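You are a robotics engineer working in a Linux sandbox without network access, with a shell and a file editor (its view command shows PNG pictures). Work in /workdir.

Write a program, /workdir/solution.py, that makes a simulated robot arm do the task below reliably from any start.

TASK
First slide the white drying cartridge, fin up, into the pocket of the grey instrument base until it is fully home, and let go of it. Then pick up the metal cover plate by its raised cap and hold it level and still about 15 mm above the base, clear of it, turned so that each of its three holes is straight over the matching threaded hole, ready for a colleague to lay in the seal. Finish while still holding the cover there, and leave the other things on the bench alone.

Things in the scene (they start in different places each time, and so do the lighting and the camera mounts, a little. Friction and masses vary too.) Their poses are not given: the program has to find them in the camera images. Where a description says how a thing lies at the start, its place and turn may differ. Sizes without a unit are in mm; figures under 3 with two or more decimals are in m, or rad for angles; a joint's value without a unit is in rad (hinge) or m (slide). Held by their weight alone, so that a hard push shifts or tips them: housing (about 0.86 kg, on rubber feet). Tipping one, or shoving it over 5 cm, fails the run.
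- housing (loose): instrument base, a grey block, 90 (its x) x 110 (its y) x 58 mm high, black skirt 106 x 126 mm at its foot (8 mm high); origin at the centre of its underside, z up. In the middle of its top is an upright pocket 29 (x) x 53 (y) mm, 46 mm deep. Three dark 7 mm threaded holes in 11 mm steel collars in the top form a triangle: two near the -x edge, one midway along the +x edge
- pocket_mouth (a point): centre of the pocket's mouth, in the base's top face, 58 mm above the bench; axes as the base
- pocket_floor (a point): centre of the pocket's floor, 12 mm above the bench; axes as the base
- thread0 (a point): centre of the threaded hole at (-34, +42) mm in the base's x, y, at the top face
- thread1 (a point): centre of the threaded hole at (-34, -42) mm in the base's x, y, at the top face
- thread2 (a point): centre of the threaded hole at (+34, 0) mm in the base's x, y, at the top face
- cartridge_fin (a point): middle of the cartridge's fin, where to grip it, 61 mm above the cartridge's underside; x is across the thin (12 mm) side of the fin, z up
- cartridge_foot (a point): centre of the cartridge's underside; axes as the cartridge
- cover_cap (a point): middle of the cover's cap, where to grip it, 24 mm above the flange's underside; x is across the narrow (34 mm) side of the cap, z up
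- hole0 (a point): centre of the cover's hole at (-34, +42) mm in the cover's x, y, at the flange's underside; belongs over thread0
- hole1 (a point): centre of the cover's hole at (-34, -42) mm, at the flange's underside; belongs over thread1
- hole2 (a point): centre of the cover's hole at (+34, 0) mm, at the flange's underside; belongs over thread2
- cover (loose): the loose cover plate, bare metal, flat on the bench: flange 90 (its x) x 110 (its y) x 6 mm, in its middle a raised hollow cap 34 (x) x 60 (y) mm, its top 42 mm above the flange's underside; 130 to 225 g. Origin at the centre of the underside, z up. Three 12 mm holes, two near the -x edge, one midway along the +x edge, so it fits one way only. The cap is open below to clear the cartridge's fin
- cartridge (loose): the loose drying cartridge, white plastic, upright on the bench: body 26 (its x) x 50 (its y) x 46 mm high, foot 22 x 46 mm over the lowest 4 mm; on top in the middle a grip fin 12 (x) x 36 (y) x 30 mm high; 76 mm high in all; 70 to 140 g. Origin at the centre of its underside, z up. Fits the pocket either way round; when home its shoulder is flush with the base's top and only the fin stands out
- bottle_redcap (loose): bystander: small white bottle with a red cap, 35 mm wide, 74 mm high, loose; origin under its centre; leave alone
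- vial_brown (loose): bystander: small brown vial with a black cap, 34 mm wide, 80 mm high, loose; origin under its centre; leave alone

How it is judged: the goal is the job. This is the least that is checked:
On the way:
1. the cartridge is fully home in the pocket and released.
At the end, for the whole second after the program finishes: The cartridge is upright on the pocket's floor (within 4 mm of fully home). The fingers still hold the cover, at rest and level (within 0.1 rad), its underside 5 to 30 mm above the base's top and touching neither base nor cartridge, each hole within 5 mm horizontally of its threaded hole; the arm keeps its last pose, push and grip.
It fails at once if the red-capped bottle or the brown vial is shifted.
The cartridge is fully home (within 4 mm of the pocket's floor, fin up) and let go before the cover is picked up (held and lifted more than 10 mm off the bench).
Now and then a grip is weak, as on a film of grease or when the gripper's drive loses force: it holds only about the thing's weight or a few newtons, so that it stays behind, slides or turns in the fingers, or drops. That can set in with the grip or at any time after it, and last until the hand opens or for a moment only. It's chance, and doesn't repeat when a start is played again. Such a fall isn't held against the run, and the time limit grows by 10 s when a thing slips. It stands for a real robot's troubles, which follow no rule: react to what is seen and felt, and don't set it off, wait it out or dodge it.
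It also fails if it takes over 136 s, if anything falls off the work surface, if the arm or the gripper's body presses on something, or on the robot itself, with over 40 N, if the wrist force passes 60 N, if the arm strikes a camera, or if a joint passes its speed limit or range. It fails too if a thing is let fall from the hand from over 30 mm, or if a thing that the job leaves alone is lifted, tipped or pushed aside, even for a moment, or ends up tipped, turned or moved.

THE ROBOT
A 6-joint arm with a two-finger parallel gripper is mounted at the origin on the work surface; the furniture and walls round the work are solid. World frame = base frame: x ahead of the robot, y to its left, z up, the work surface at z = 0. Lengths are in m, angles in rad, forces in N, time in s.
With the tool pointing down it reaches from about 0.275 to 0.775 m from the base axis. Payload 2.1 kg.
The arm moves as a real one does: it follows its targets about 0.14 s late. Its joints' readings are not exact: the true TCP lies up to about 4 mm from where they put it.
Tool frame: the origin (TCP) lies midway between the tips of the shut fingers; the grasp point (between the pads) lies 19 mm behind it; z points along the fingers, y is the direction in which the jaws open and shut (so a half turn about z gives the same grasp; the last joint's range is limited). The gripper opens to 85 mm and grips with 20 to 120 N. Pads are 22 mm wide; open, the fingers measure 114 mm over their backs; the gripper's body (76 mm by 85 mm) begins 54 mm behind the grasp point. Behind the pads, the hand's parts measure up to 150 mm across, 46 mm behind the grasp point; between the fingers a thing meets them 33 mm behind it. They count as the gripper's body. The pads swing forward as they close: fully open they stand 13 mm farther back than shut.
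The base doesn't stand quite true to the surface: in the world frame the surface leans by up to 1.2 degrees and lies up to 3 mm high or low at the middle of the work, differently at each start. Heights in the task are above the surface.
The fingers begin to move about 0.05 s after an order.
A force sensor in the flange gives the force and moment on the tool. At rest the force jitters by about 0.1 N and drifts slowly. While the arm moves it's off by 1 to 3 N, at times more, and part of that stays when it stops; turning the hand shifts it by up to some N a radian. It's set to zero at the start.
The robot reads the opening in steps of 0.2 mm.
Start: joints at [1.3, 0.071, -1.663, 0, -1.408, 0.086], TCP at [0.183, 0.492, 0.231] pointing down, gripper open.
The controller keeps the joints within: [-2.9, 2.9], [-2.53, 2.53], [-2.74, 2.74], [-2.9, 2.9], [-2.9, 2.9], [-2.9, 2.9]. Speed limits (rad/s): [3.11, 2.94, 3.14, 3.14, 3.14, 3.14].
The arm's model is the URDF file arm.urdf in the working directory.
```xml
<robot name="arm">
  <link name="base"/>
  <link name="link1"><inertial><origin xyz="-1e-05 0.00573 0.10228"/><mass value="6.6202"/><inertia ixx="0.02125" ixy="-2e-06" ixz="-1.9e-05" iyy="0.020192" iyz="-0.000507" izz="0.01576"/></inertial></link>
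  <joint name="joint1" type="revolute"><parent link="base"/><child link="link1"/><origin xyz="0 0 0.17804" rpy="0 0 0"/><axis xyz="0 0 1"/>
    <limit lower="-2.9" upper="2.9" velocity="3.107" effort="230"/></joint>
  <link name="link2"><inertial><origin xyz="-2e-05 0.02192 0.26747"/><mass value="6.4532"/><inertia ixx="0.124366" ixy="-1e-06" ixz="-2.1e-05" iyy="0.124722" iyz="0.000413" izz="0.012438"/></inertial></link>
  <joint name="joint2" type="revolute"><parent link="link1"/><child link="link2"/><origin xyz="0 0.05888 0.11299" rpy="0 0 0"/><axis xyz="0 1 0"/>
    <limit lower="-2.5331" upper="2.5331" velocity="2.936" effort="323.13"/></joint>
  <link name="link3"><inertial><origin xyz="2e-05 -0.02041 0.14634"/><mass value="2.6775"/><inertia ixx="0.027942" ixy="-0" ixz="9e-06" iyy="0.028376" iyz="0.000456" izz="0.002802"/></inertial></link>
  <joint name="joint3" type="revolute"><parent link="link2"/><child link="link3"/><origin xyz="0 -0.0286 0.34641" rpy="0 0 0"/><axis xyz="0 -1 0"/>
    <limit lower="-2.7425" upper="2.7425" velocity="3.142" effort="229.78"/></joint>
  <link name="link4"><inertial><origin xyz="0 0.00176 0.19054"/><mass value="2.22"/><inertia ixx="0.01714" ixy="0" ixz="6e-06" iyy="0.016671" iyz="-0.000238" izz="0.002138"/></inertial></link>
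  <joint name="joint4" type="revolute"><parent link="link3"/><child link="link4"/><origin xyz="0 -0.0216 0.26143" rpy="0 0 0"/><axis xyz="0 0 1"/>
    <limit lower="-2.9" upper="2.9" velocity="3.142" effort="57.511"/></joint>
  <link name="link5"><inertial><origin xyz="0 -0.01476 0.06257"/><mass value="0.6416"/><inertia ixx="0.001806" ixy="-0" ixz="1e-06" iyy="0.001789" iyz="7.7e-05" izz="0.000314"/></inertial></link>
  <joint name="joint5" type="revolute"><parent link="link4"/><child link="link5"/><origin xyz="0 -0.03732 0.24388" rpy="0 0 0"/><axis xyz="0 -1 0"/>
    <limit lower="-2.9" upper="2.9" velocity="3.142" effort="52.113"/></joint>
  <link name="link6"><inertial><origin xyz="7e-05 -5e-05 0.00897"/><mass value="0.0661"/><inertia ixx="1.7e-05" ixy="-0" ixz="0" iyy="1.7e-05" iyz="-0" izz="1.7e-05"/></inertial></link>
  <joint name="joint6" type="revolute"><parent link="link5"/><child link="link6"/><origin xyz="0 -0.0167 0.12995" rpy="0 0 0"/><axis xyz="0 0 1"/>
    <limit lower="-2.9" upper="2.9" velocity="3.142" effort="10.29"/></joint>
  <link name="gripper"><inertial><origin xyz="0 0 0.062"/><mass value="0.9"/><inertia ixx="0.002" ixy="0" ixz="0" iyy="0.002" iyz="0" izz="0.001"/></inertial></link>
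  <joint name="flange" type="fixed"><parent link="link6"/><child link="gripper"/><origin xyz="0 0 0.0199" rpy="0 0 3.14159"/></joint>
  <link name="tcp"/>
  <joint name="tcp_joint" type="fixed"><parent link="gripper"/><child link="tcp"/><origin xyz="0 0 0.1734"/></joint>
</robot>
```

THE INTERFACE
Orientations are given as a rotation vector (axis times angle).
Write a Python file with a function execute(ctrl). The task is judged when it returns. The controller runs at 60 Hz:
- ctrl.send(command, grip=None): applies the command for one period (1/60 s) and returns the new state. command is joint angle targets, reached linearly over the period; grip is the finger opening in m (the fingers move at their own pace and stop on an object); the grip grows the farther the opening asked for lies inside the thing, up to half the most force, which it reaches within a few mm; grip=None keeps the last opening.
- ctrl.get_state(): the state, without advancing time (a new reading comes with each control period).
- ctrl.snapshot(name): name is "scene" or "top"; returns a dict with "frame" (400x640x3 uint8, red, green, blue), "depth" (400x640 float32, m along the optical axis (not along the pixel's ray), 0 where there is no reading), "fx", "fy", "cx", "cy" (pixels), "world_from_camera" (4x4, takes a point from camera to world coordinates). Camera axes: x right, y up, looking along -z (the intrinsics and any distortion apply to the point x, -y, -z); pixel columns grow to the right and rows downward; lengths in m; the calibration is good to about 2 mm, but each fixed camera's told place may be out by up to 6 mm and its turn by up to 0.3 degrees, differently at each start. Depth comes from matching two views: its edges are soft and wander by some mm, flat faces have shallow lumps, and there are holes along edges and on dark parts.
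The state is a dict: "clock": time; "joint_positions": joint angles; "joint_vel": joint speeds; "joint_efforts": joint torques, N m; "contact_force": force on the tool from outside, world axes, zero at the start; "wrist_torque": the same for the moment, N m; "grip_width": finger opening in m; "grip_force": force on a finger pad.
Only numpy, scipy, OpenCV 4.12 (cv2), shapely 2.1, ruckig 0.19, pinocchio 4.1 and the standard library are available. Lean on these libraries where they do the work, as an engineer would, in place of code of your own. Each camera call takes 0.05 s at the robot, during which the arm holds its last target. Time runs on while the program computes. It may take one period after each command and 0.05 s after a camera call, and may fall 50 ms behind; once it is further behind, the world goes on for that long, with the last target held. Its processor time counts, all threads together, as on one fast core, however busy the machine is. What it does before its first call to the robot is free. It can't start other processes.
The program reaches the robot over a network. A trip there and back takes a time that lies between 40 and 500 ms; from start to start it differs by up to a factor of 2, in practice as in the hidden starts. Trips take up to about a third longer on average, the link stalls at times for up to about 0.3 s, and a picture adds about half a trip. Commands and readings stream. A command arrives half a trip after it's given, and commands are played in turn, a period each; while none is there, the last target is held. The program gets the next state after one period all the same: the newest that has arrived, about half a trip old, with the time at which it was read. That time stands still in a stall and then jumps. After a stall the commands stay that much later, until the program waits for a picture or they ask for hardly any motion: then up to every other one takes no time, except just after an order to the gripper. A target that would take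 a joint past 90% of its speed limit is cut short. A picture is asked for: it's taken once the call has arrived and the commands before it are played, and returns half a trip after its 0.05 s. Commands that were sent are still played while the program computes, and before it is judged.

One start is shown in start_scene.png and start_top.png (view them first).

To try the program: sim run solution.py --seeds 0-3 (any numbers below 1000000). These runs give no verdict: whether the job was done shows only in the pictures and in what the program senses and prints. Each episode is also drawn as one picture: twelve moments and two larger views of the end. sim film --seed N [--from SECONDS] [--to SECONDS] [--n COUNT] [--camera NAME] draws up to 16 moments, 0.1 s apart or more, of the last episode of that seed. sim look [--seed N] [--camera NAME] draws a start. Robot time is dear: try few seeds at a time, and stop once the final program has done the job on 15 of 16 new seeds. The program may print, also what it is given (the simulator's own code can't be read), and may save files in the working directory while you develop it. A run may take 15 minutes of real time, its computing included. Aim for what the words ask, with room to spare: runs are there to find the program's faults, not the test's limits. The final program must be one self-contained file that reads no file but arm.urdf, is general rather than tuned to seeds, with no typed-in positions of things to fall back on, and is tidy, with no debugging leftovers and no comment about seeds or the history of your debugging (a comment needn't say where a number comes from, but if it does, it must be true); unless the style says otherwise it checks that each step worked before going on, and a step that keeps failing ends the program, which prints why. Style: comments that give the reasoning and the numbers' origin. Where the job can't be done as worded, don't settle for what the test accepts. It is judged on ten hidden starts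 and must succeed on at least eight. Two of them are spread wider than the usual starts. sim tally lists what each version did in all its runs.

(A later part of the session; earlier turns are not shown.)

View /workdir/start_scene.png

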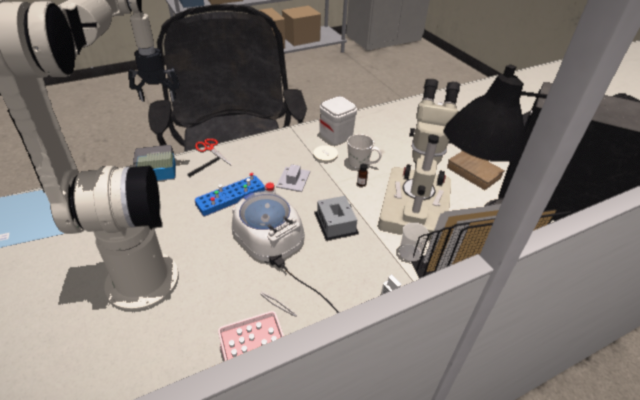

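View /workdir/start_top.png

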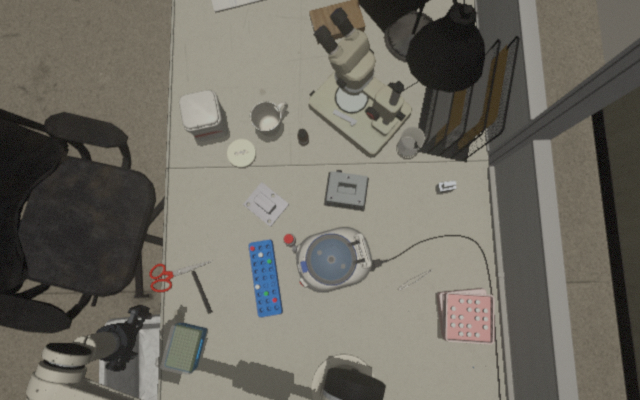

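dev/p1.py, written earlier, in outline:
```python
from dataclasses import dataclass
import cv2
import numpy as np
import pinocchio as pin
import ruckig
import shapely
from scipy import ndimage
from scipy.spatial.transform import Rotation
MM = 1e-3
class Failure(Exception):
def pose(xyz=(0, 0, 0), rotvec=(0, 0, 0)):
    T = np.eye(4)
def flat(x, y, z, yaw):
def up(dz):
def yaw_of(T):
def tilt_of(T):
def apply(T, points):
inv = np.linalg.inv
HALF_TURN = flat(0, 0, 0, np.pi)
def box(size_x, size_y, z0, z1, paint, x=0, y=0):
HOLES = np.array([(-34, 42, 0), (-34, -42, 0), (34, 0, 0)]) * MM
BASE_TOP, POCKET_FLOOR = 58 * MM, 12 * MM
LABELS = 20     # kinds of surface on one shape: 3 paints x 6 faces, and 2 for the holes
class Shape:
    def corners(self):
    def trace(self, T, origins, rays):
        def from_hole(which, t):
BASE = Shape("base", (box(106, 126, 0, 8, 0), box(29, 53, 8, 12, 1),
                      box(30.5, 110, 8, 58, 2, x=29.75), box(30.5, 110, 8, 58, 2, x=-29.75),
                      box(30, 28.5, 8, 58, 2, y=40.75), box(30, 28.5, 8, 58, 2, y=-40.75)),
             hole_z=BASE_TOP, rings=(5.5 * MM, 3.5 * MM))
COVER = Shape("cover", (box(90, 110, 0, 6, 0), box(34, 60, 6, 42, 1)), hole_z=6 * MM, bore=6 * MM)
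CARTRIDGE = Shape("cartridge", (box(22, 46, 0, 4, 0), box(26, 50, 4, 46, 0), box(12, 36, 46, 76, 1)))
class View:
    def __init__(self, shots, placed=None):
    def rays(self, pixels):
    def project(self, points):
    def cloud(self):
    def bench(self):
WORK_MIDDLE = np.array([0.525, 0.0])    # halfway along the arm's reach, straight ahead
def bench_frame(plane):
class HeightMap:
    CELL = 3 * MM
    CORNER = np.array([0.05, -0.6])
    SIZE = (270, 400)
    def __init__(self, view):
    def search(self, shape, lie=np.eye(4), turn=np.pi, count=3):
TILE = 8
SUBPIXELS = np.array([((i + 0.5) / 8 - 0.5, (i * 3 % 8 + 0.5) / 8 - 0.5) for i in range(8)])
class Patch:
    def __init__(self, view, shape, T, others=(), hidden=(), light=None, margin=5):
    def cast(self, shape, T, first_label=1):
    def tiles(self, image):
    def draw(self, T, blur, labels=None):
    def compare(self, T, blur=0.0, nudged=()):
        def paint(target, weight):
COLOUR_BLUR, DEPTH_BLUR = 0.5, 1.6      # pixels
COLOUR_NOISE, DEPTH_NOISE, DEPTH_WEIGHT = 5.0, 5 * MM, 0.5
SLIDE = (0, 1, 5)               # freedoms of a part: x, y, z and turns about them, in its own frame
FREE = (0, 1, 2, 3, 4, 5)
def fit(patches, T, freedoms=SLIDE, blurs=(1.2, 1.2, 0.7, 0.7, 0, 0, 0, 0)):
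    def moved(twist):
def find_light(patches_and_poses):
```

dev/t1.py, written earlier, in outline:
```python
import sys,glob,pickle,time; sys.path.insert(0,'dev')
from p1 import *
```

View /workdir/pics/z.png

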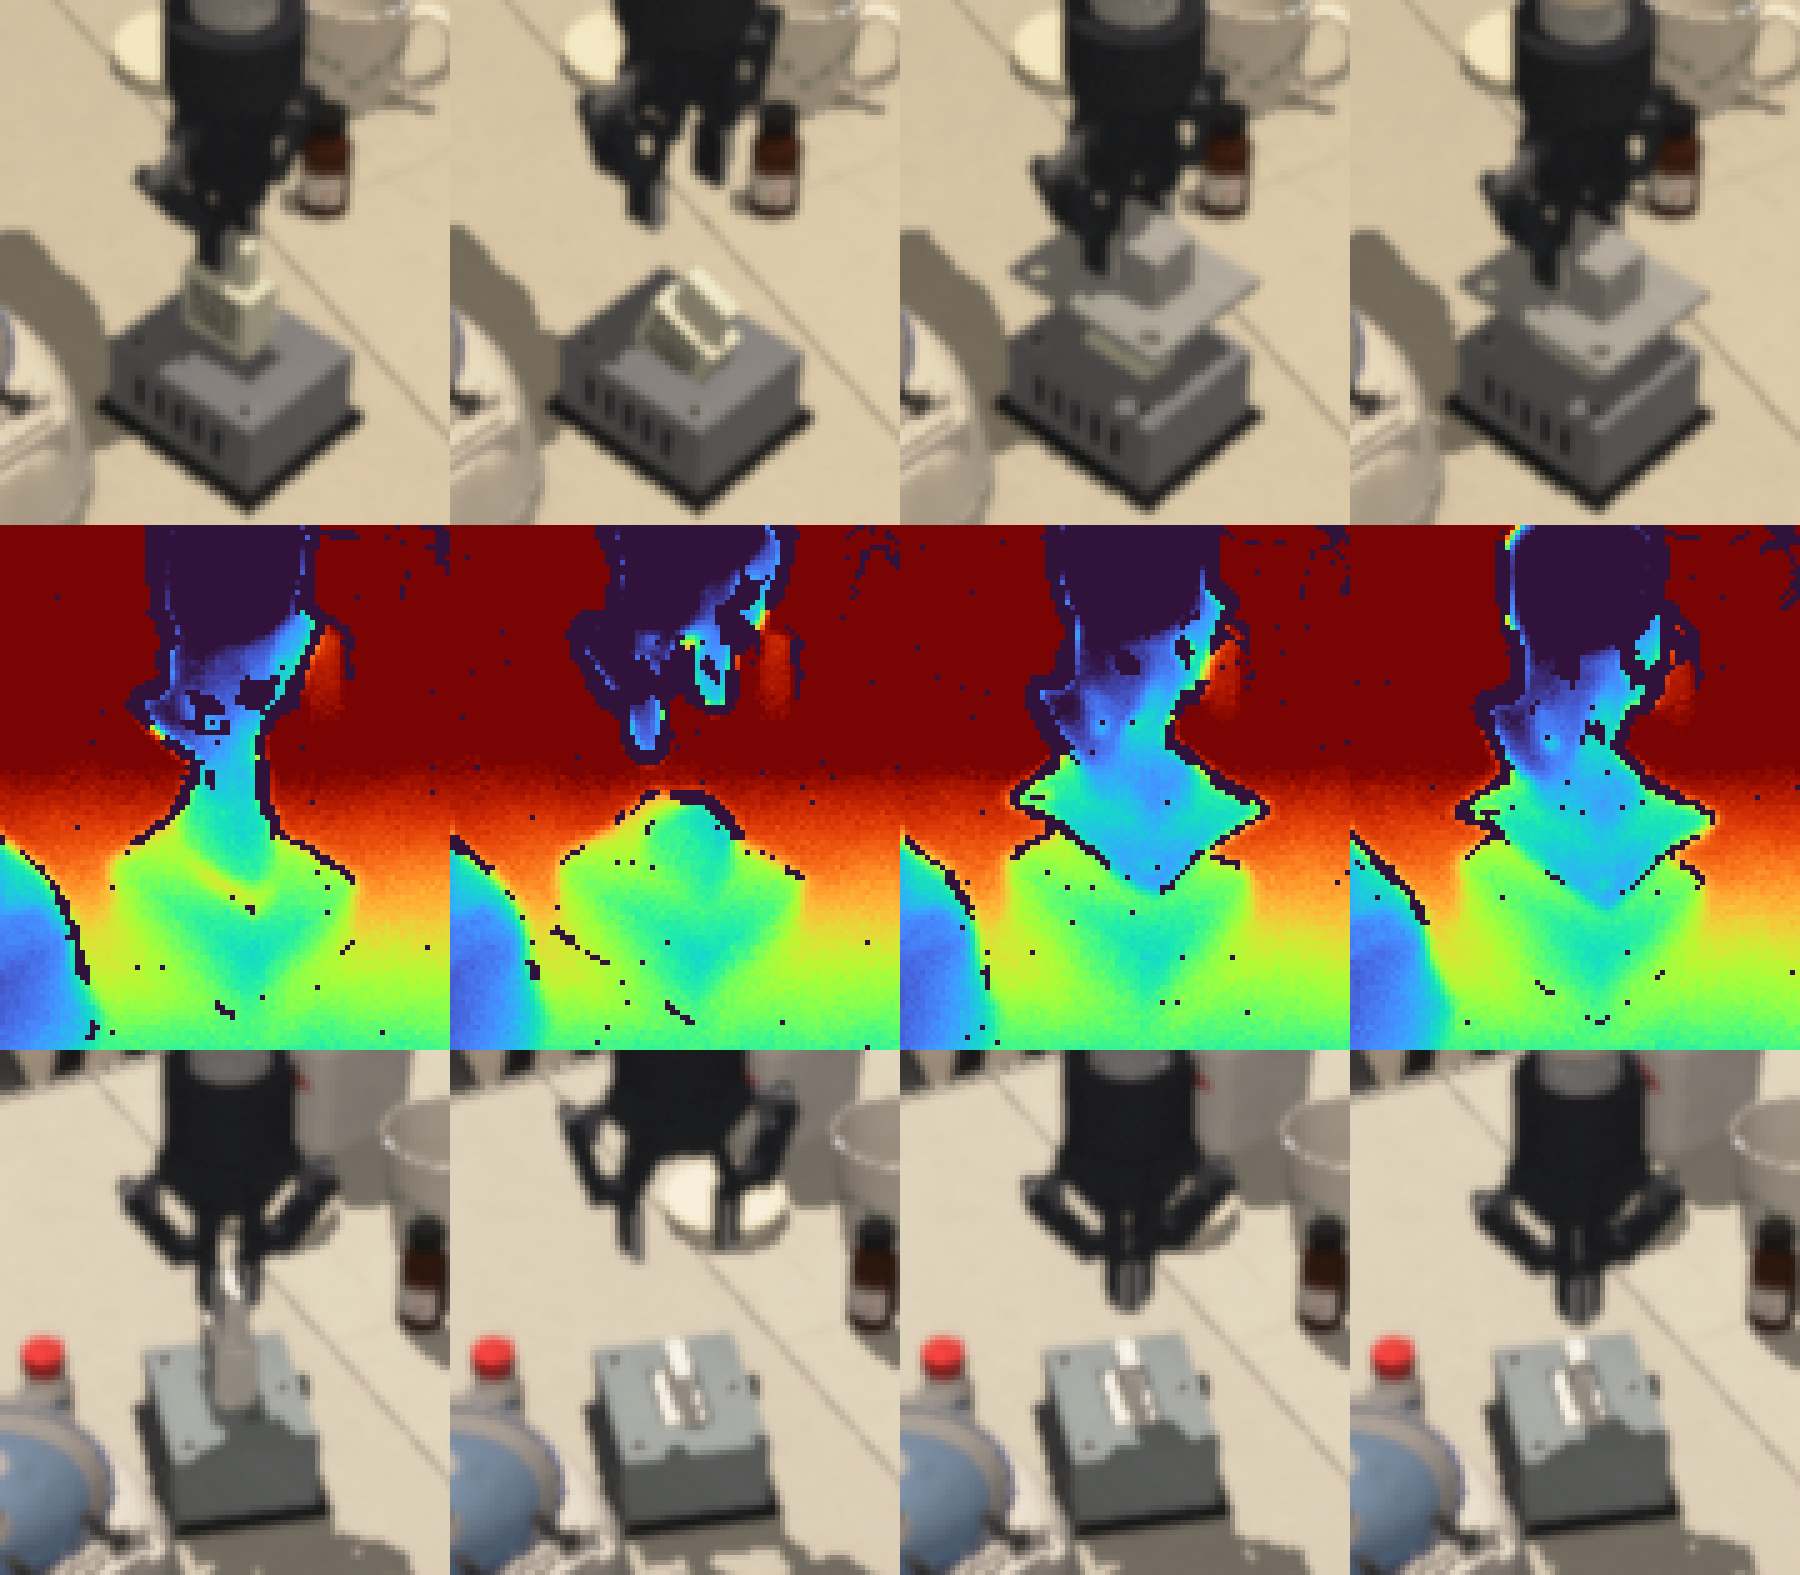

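```bash
cd /workdir; cat > dev/t3.py <<'E'
import sys,glob,pickle,time; sys.path.insert(0,'dev')
from p1 import *
from t1 import pic
np.set_printoptions(linewidth=200,precision=2,suppress=True)
def hand(w):
    w=w*1e3
    return Shape('hand',(box(14,26,-2,40,0,x=w/2+5),box(14,26,-2,40,0,x=-w/2-5),box(w+60,40,34,50,0),box(w+100,44,48,90,0),box(90,84,72,200,0)))
def six(T): return np.r_[T[:3,3]*1e3,np.degrees(pin.log3(T[:3,:3]))]
rows=[]
for f in sorted(glob.glob('data/exp*')):
    e=pickle.load(open(f,'rb')); B=e['P']['base']; last=None;n=0
    for i,(tag,c,m,s) in enumerate(e['log']):
        if tag in('close2','carry') and i%15==0 and f!=sorted(glob.glob('data/exp*'))[0]: print(tag,'%.2f'%s['clock'],m[:3,3]*1e3,s['contact_force'],'%.1f %.1f'%(s['grip_width']*1e3,s['grip_force']))
    top=View(e['o'][::2],e['top']); L=find_light([(Patch(top,BASE,B,margin=10),B)])
    for key,sh,z,zt,w in (('hover',CARTRIDGE,.068,.055,.012),('chigh',COVER,.11,.016,.034),('cover',COVER,.10,.016,.034),('home',CARTRIDGE,.012,.153,.045)):
        v=View([e['shots'][key][0]],e['sc']); T=B@up(z); t0=time.process_time()
        for it in range(2):
            p=Patch(v,sh,T,others=[(BASE,B)],hidden=[(hand(w),T@up(zt))],light=L); T=fit([p],T,(0,1),blurs=(2,2,1.2,1.2,.7) if it==0 else (.7,0,0,0,0))
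        pb=Patch(v,BASE,B,others=[(sh,T)],hidden=[(hand(w),T@up(zt))],light=L)
        print(key,six(inv(B)@T),p.compare(T),'base',six(inv(B)@fit([pb],B,blurs=(.7,0,0,0))),time.process_time()-t0)
        for fr in ((0,1,2),(0,1,3),FREE):
            T2=fit([p],T,fr,blurs=(.7,.7,0,0,0,0,0,0)); print('    ',fr,six(inv(B)@T2),p.compare(T2))
        d=v.depth[p.window][p.depth_usable]-p.draw(T,0)[1]; lab=p.cast(sh,T)[1].reshape(p.h,p.w,-1)[...,0][p.depth_usable]
        print('   gap part/base',np.median(d[(lab>0)&(lab<21)])*1e3,np.median(d[lab>20])*1e3, 'flip',p.compare(T@HALF_TURN))
        rows.append(pic(p,T))
cv2.imwrite('pics/z.png',cv2.resize(np.vstack([np.hstack(rows[i:i+2]) for i in range(0,8,2)]),None,fx=5,fy=5,interpolation=0))
E
OMP_NUM_THREADS=1 python dev/t3.py; sim film --seed 2 --from 44 --to 52 --n 12
```

View /workdir/pics/z.png

```text
hover [-1.64  2.15 68.    0.   -0.   -0.  ] 1735.9446056612082 base [-0.41 -0.01  0.    0.    0.    0.19] 0.36556222800000004
     (0, 1, 2) [-3.85  0.36 70.85  0.   -0.   -0.  ] 1735.00465116556
     (0, 1, 3) [-1.53  2.52 68.    0.58  0.   -0.  ] 1734.742196545979
     (0, 1, 2, 3, 4, 5) [-2.33  0.81 69.39 -0.62  0.23 -4.3 ] 1713.9286705648924
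   gap part/base -0.5124807357788086 -0.09512901306152344 flip 1735.9446056612082
chigh [  0.2   -1.13 110.     0.    -0.    -0.  ] 5063.850717862773 base [-0.8   1.09  0.    0.    0.    0.37] 0.5671557039999999
     (0, 1, 2) [  0.69  -0.71 109.37   0.    -0.    -0.  ] 5064.6329752509155
     (0, 1, 3) [  0.14  -1.17 110.    -0.15   0.     0.  ] 5074.037496320763
     (0, 1, 2, 3, 4, 5) [  1.14  -0.61 109.18  -0.21  -0.33  -0.59] 5069.2024139314735
   gap part/base -1.294255256652832 -1.6914010047912598 flip 5340.095087747432
cover [  0.44  -0.75 100.     0.    -0.    -0.  ] 4319.252762580592 base [-0.62  1.03  0.    0.    0.    0.23] 0.5927618580000003
     (0, 1, 2) [ -0.78  -1.78 101.49   0.    -0.    -0.  ] 4312.712887619109
     (0, 1, 3) [  0.44  -0.77 100.    -0.04   0.     0.  ] 4316.3764441933645
     (0, 1, 2, 3, 4, 5) [ -0.12  -1.4  100.94   0.09  -0.63  -0.27] 4323.8027200546485
   gap part/base -1.9099712371826172 -0.08088350296020508 flip 4530.848774392718
home [11.17  3.94 12.    0.   -0.   -0.  ] 3905.541903600155 base [-0.35  0.1   0.    0.   -0.   -0.01] 0.3678153859999993
     (0, 1, 2) [ 2.53 -6.21 25.27  0.   -0.   -0.  ] 3499.494162949085
     (0, 1, 3) [11.95  5.31 11.96  1.99 -0.    0.  ] 3878.291237564404
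     (0, 1, 2, 3, 4, 5) [ 15.01   5.    30.83  12.86 -14.36  -7.07] 3127.396565854372
   gap part/base -23.001790046691895 -1.3338923454284668 flip 3905.541903600155
close2 45.07 [ 531.69 -349.12   15.88] [-1.03 -0.81  0.11] 60.0 0.0
close2 45.37 [ 531.69 -349.12   15.88] [-1.1  -0.83  0.21] 60.0 0.0
close2 45.62 [ 532.   -349.24   16.3 ] [-0.65 -1.94 -0.72] 33.0 62.1
close2 45.83 [ 531.97 -349.2    16.3 ] [-0.32 -1.79  0.25] 33.4 45.1
close2 46.07 [ 531.93 -349.2    16.26] [-0.85 -1.48 -0.12] 33.7 15.1
close2 46.34 [ 531.94 -349.19   16.27] [-0.77 -1.37 -0.44] 33.7 15.1
carry 46.62 [ 531.94 -349.19   16.27] [-0.74 -1.46 -0.39] 33.7 15.1
carry 46.87 [ 531.96 -349.2    16.28] [-0.76 -1.45 -0.45] 33.7 15.1
carry 47.11 [ 531.   -348.6    18.45] [-1.13 -1.01 -2.57] 33.7 14.0
carry 47.34 [ 531.89 -348.67   37.28] [-1.18 -1.76 -2.28] 33.4 14.1
carry 47.61 [ 532.11 -348.86   63.53] [-1.51 -0.99 -0.46] 0.7 0.0
carry 47.84 [ 531.85 -349.08   86.61] [-1.08 -1.29 -0.07] 0.0 0.0
carry 48.09 [ 531.84 -349.16  111.45] [-0.67 -1.56 -0.21] 0.0 0.0
carry 48.33 [ 532.02 -349.3   125.26] [-1.   -1.11  0.01] 0.0 0.0
carry 48.58 [ 531.29 -344.28  125.59] [-0.73 -2.15 -0.54] 0.0 0.0
carry 48.82 [ 532.62 -311.29  125.88] [-0.91 -1.87 -0.8 ] 0.0 0.0
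carry 49.09 [ 535.06 -245.65  126.81] [-1.41 -0.87  0.66] 0.0 0.0
carry 49.35 [ 536.92 -181.22  126.88] [-0.32 -0.75 -0.37] 0.0 0.0
carry 49.60 [ 538.64 -120.58  126.85] [ 0.62 -1.04 -0.15] 0.0 0.0
carry 49.87 [540.52 -54.23 126.83] [ 0.5  -0.85 -0.22] 0.0 0.0
carry 50.08 [541.9   -0.06 126.69] [-0.   -1.29 -0.91] 0.0 0.0
carry 50.36 [543.33  58.33 126.82] [-0.12  0.24  0.17] 0.0 0.0
carry 50.58 [543.95  75.23 126.12] [ 0.06  0.16 -0.06] 0.0 0.0
carry 50.84 [544.27  76.17 126.1 ] [ 0.24 -0.5  -0.47] 0.0 0.0
carry 51.06 [544.23  76.61 126.01] [-0.02 -0.08 -0.27] 0.0 0.0
carry 52.30 [544.23  76.9  125.99] [-0.05 -0.07 -0.19] 0.0 0.0
carry 52.61 [544.23  76.86 125.98] [ 0.03 -0.08 -0.38] 0.0 0.0
carry 52.86 [544.88  77.   122.67] [-0.11 -0.47  0.29] 0.0 0.0
carry 53.10 [544.09  76.79 116.05] [0.11 0.26 0.09] 0.0 0.0
carry 53.37 [544.24  76.81 115.91] [0.27 0.33 0.24] 0.0 0.0
carry 53.62 [544.22  76.79 115.86] [ 0.06  0.2  -0.2 ] 0.0 0.0
hover [-0.11  0.91 68.    0.    0.    0.  ] 869.6159981386845 base [0.13 0.48 0.   0.   0.   0.39] 0.26660691000000014
     (0, 1, 2) [ 0.41  3.49 65.63  0.    0.    0.  ] 856.6149341479235
     (0, 1, 3) [-0.13 -1.27 68.07 -3.87  0.    0.  ] 844.4683896709275
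     (0, 1, 2, 3, 4, 5) [-0.01  5.06 61.13 -5.44  2.05  0.05] 774.5420212859559
   gap part/base -2.5866031646728516 -0.3552436828613281 flip 869.6159981386845
chigh [  1.28  19.44 110.     0.     0.     0.  ] 7745.396791148741 base [0.27 0.31 0.   0.   0.   0.04] 0.4432467229999997
     (0, 1, 2) [13.48 43.44 86.    0.    0.    0.  ] 6723.543635539801
     (0, 1, 3) [  3.29  50.68 116.08  25.     0.    -0.  ] 6208.792437608829
     (0, 1, 2, 3, 4, 5) [12.35 46.62 88.01  5.94 -6.22 -3.21] 6396.505207848266
   gap part/base 123.89016151428223 -1.5406608581542969 flip 7744.6607853456
cover [ -2.4    7.23 100.     0.     0.     0.  ] 7526.454842686686 base [0.19 0.04 0.   0.   0.   0.06] 0.4931483029999999
     (0, 1, 2) [ 6.22 29.15 78.15  0.    0.    0.  ] 5751.021791229876
     (0, 1, 3) [  2.    31.38 103.52  20.06  -0.     0.  ] 6105.9945398231785
     (0, 1, 2, 3, 4, 5) [ 4.1  30.35 83.2   5.85  5.48 -6.02] 5715.45262346493
   gap part/base 69.85807418823242 -2.178013324737549 flip 7492.234162362831
home [-0.25  0.51 12.    0.    0.    0.  ] 1057.0515468809126 base [ 0.23 -0.24  0.    0.    0.    0.31] 0.2592197450000011
     (0, 1, 2) [-0.04  1.64 11.17  0.    0.    0.  ] 1059.0269983237217
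     (0, 1, 3) [-0.23  0.04 11.99 -0.46  0.    0.  ] 1060.9087607035908
     (0, 1, 2, 3, 4, 5) [ 1.46  0.4  12.17 -0.18 -1.7   0.7 ] 1015.5621964697091
   gap part/base 3.9598941802978516 1.4674663543701172 flip 1057.0515468809126
picture: /workdir/pics/part_0_2.png
```

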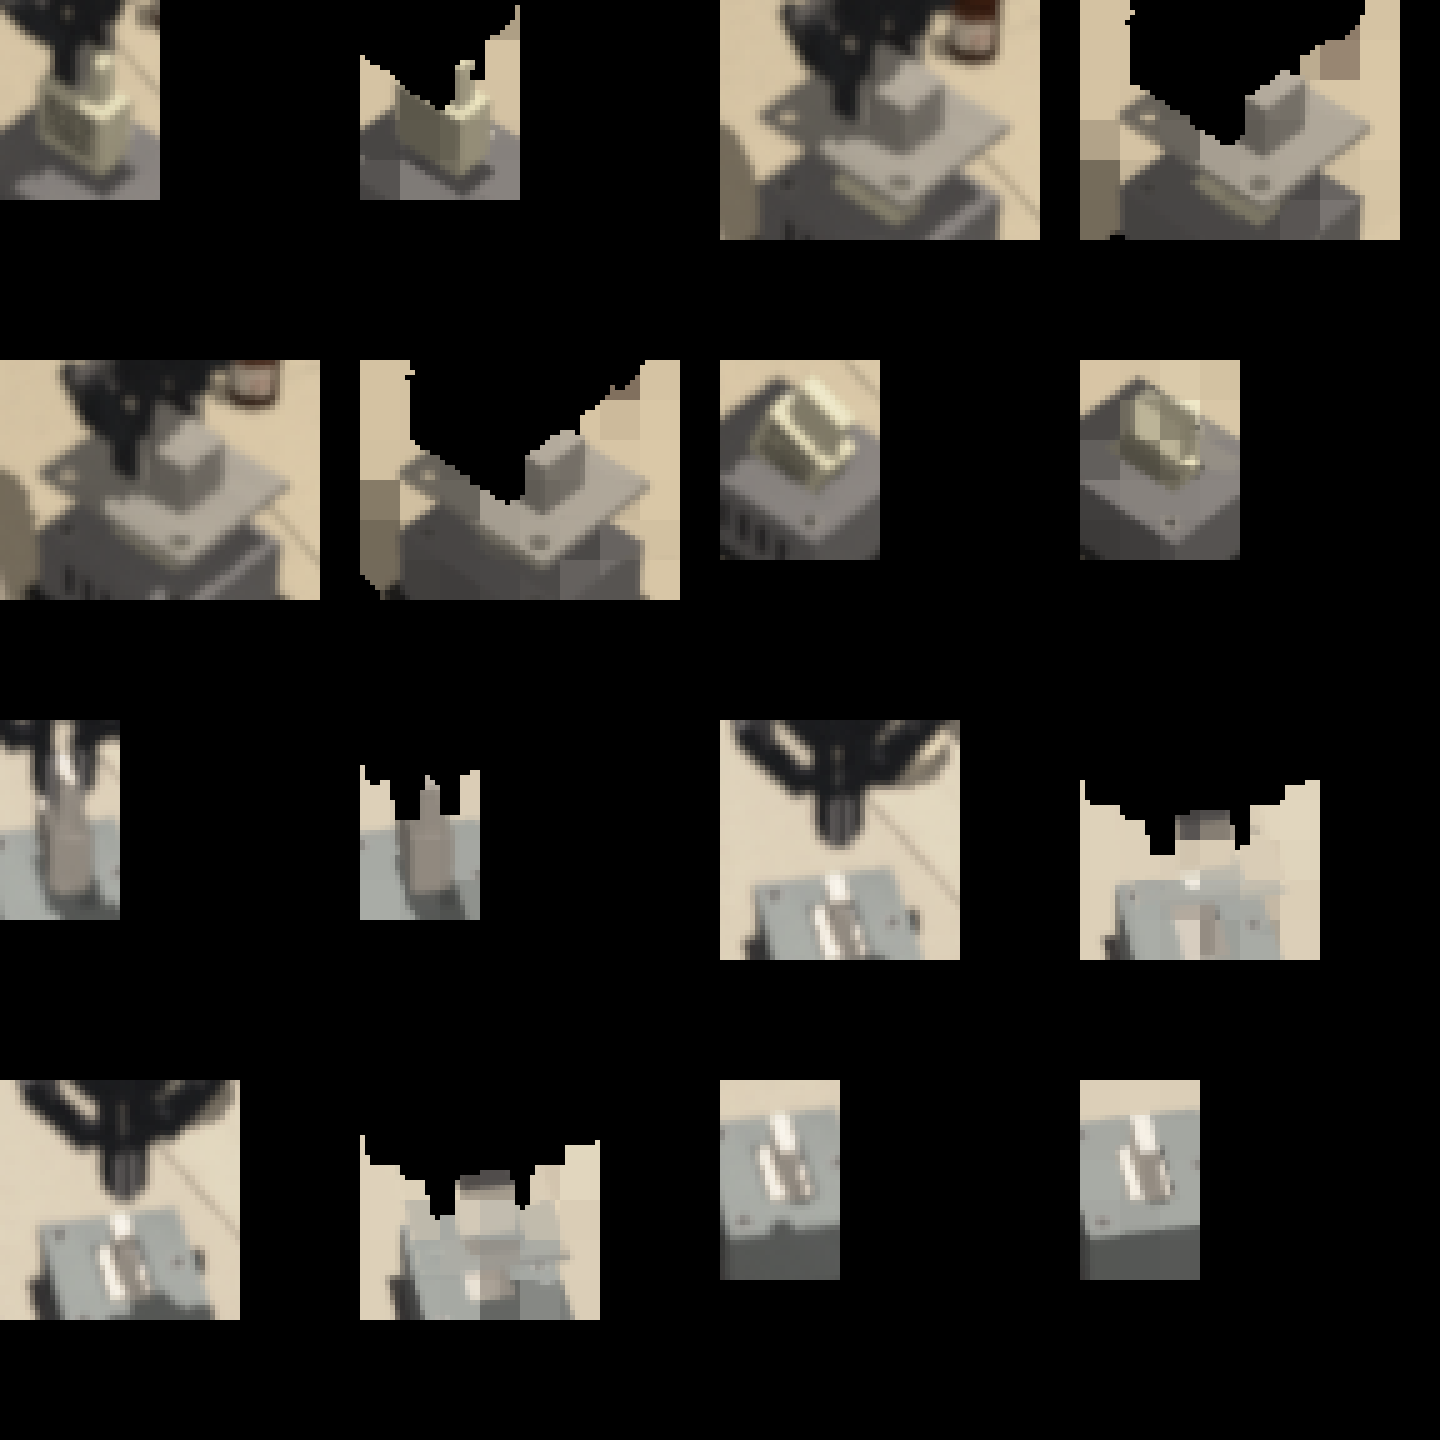

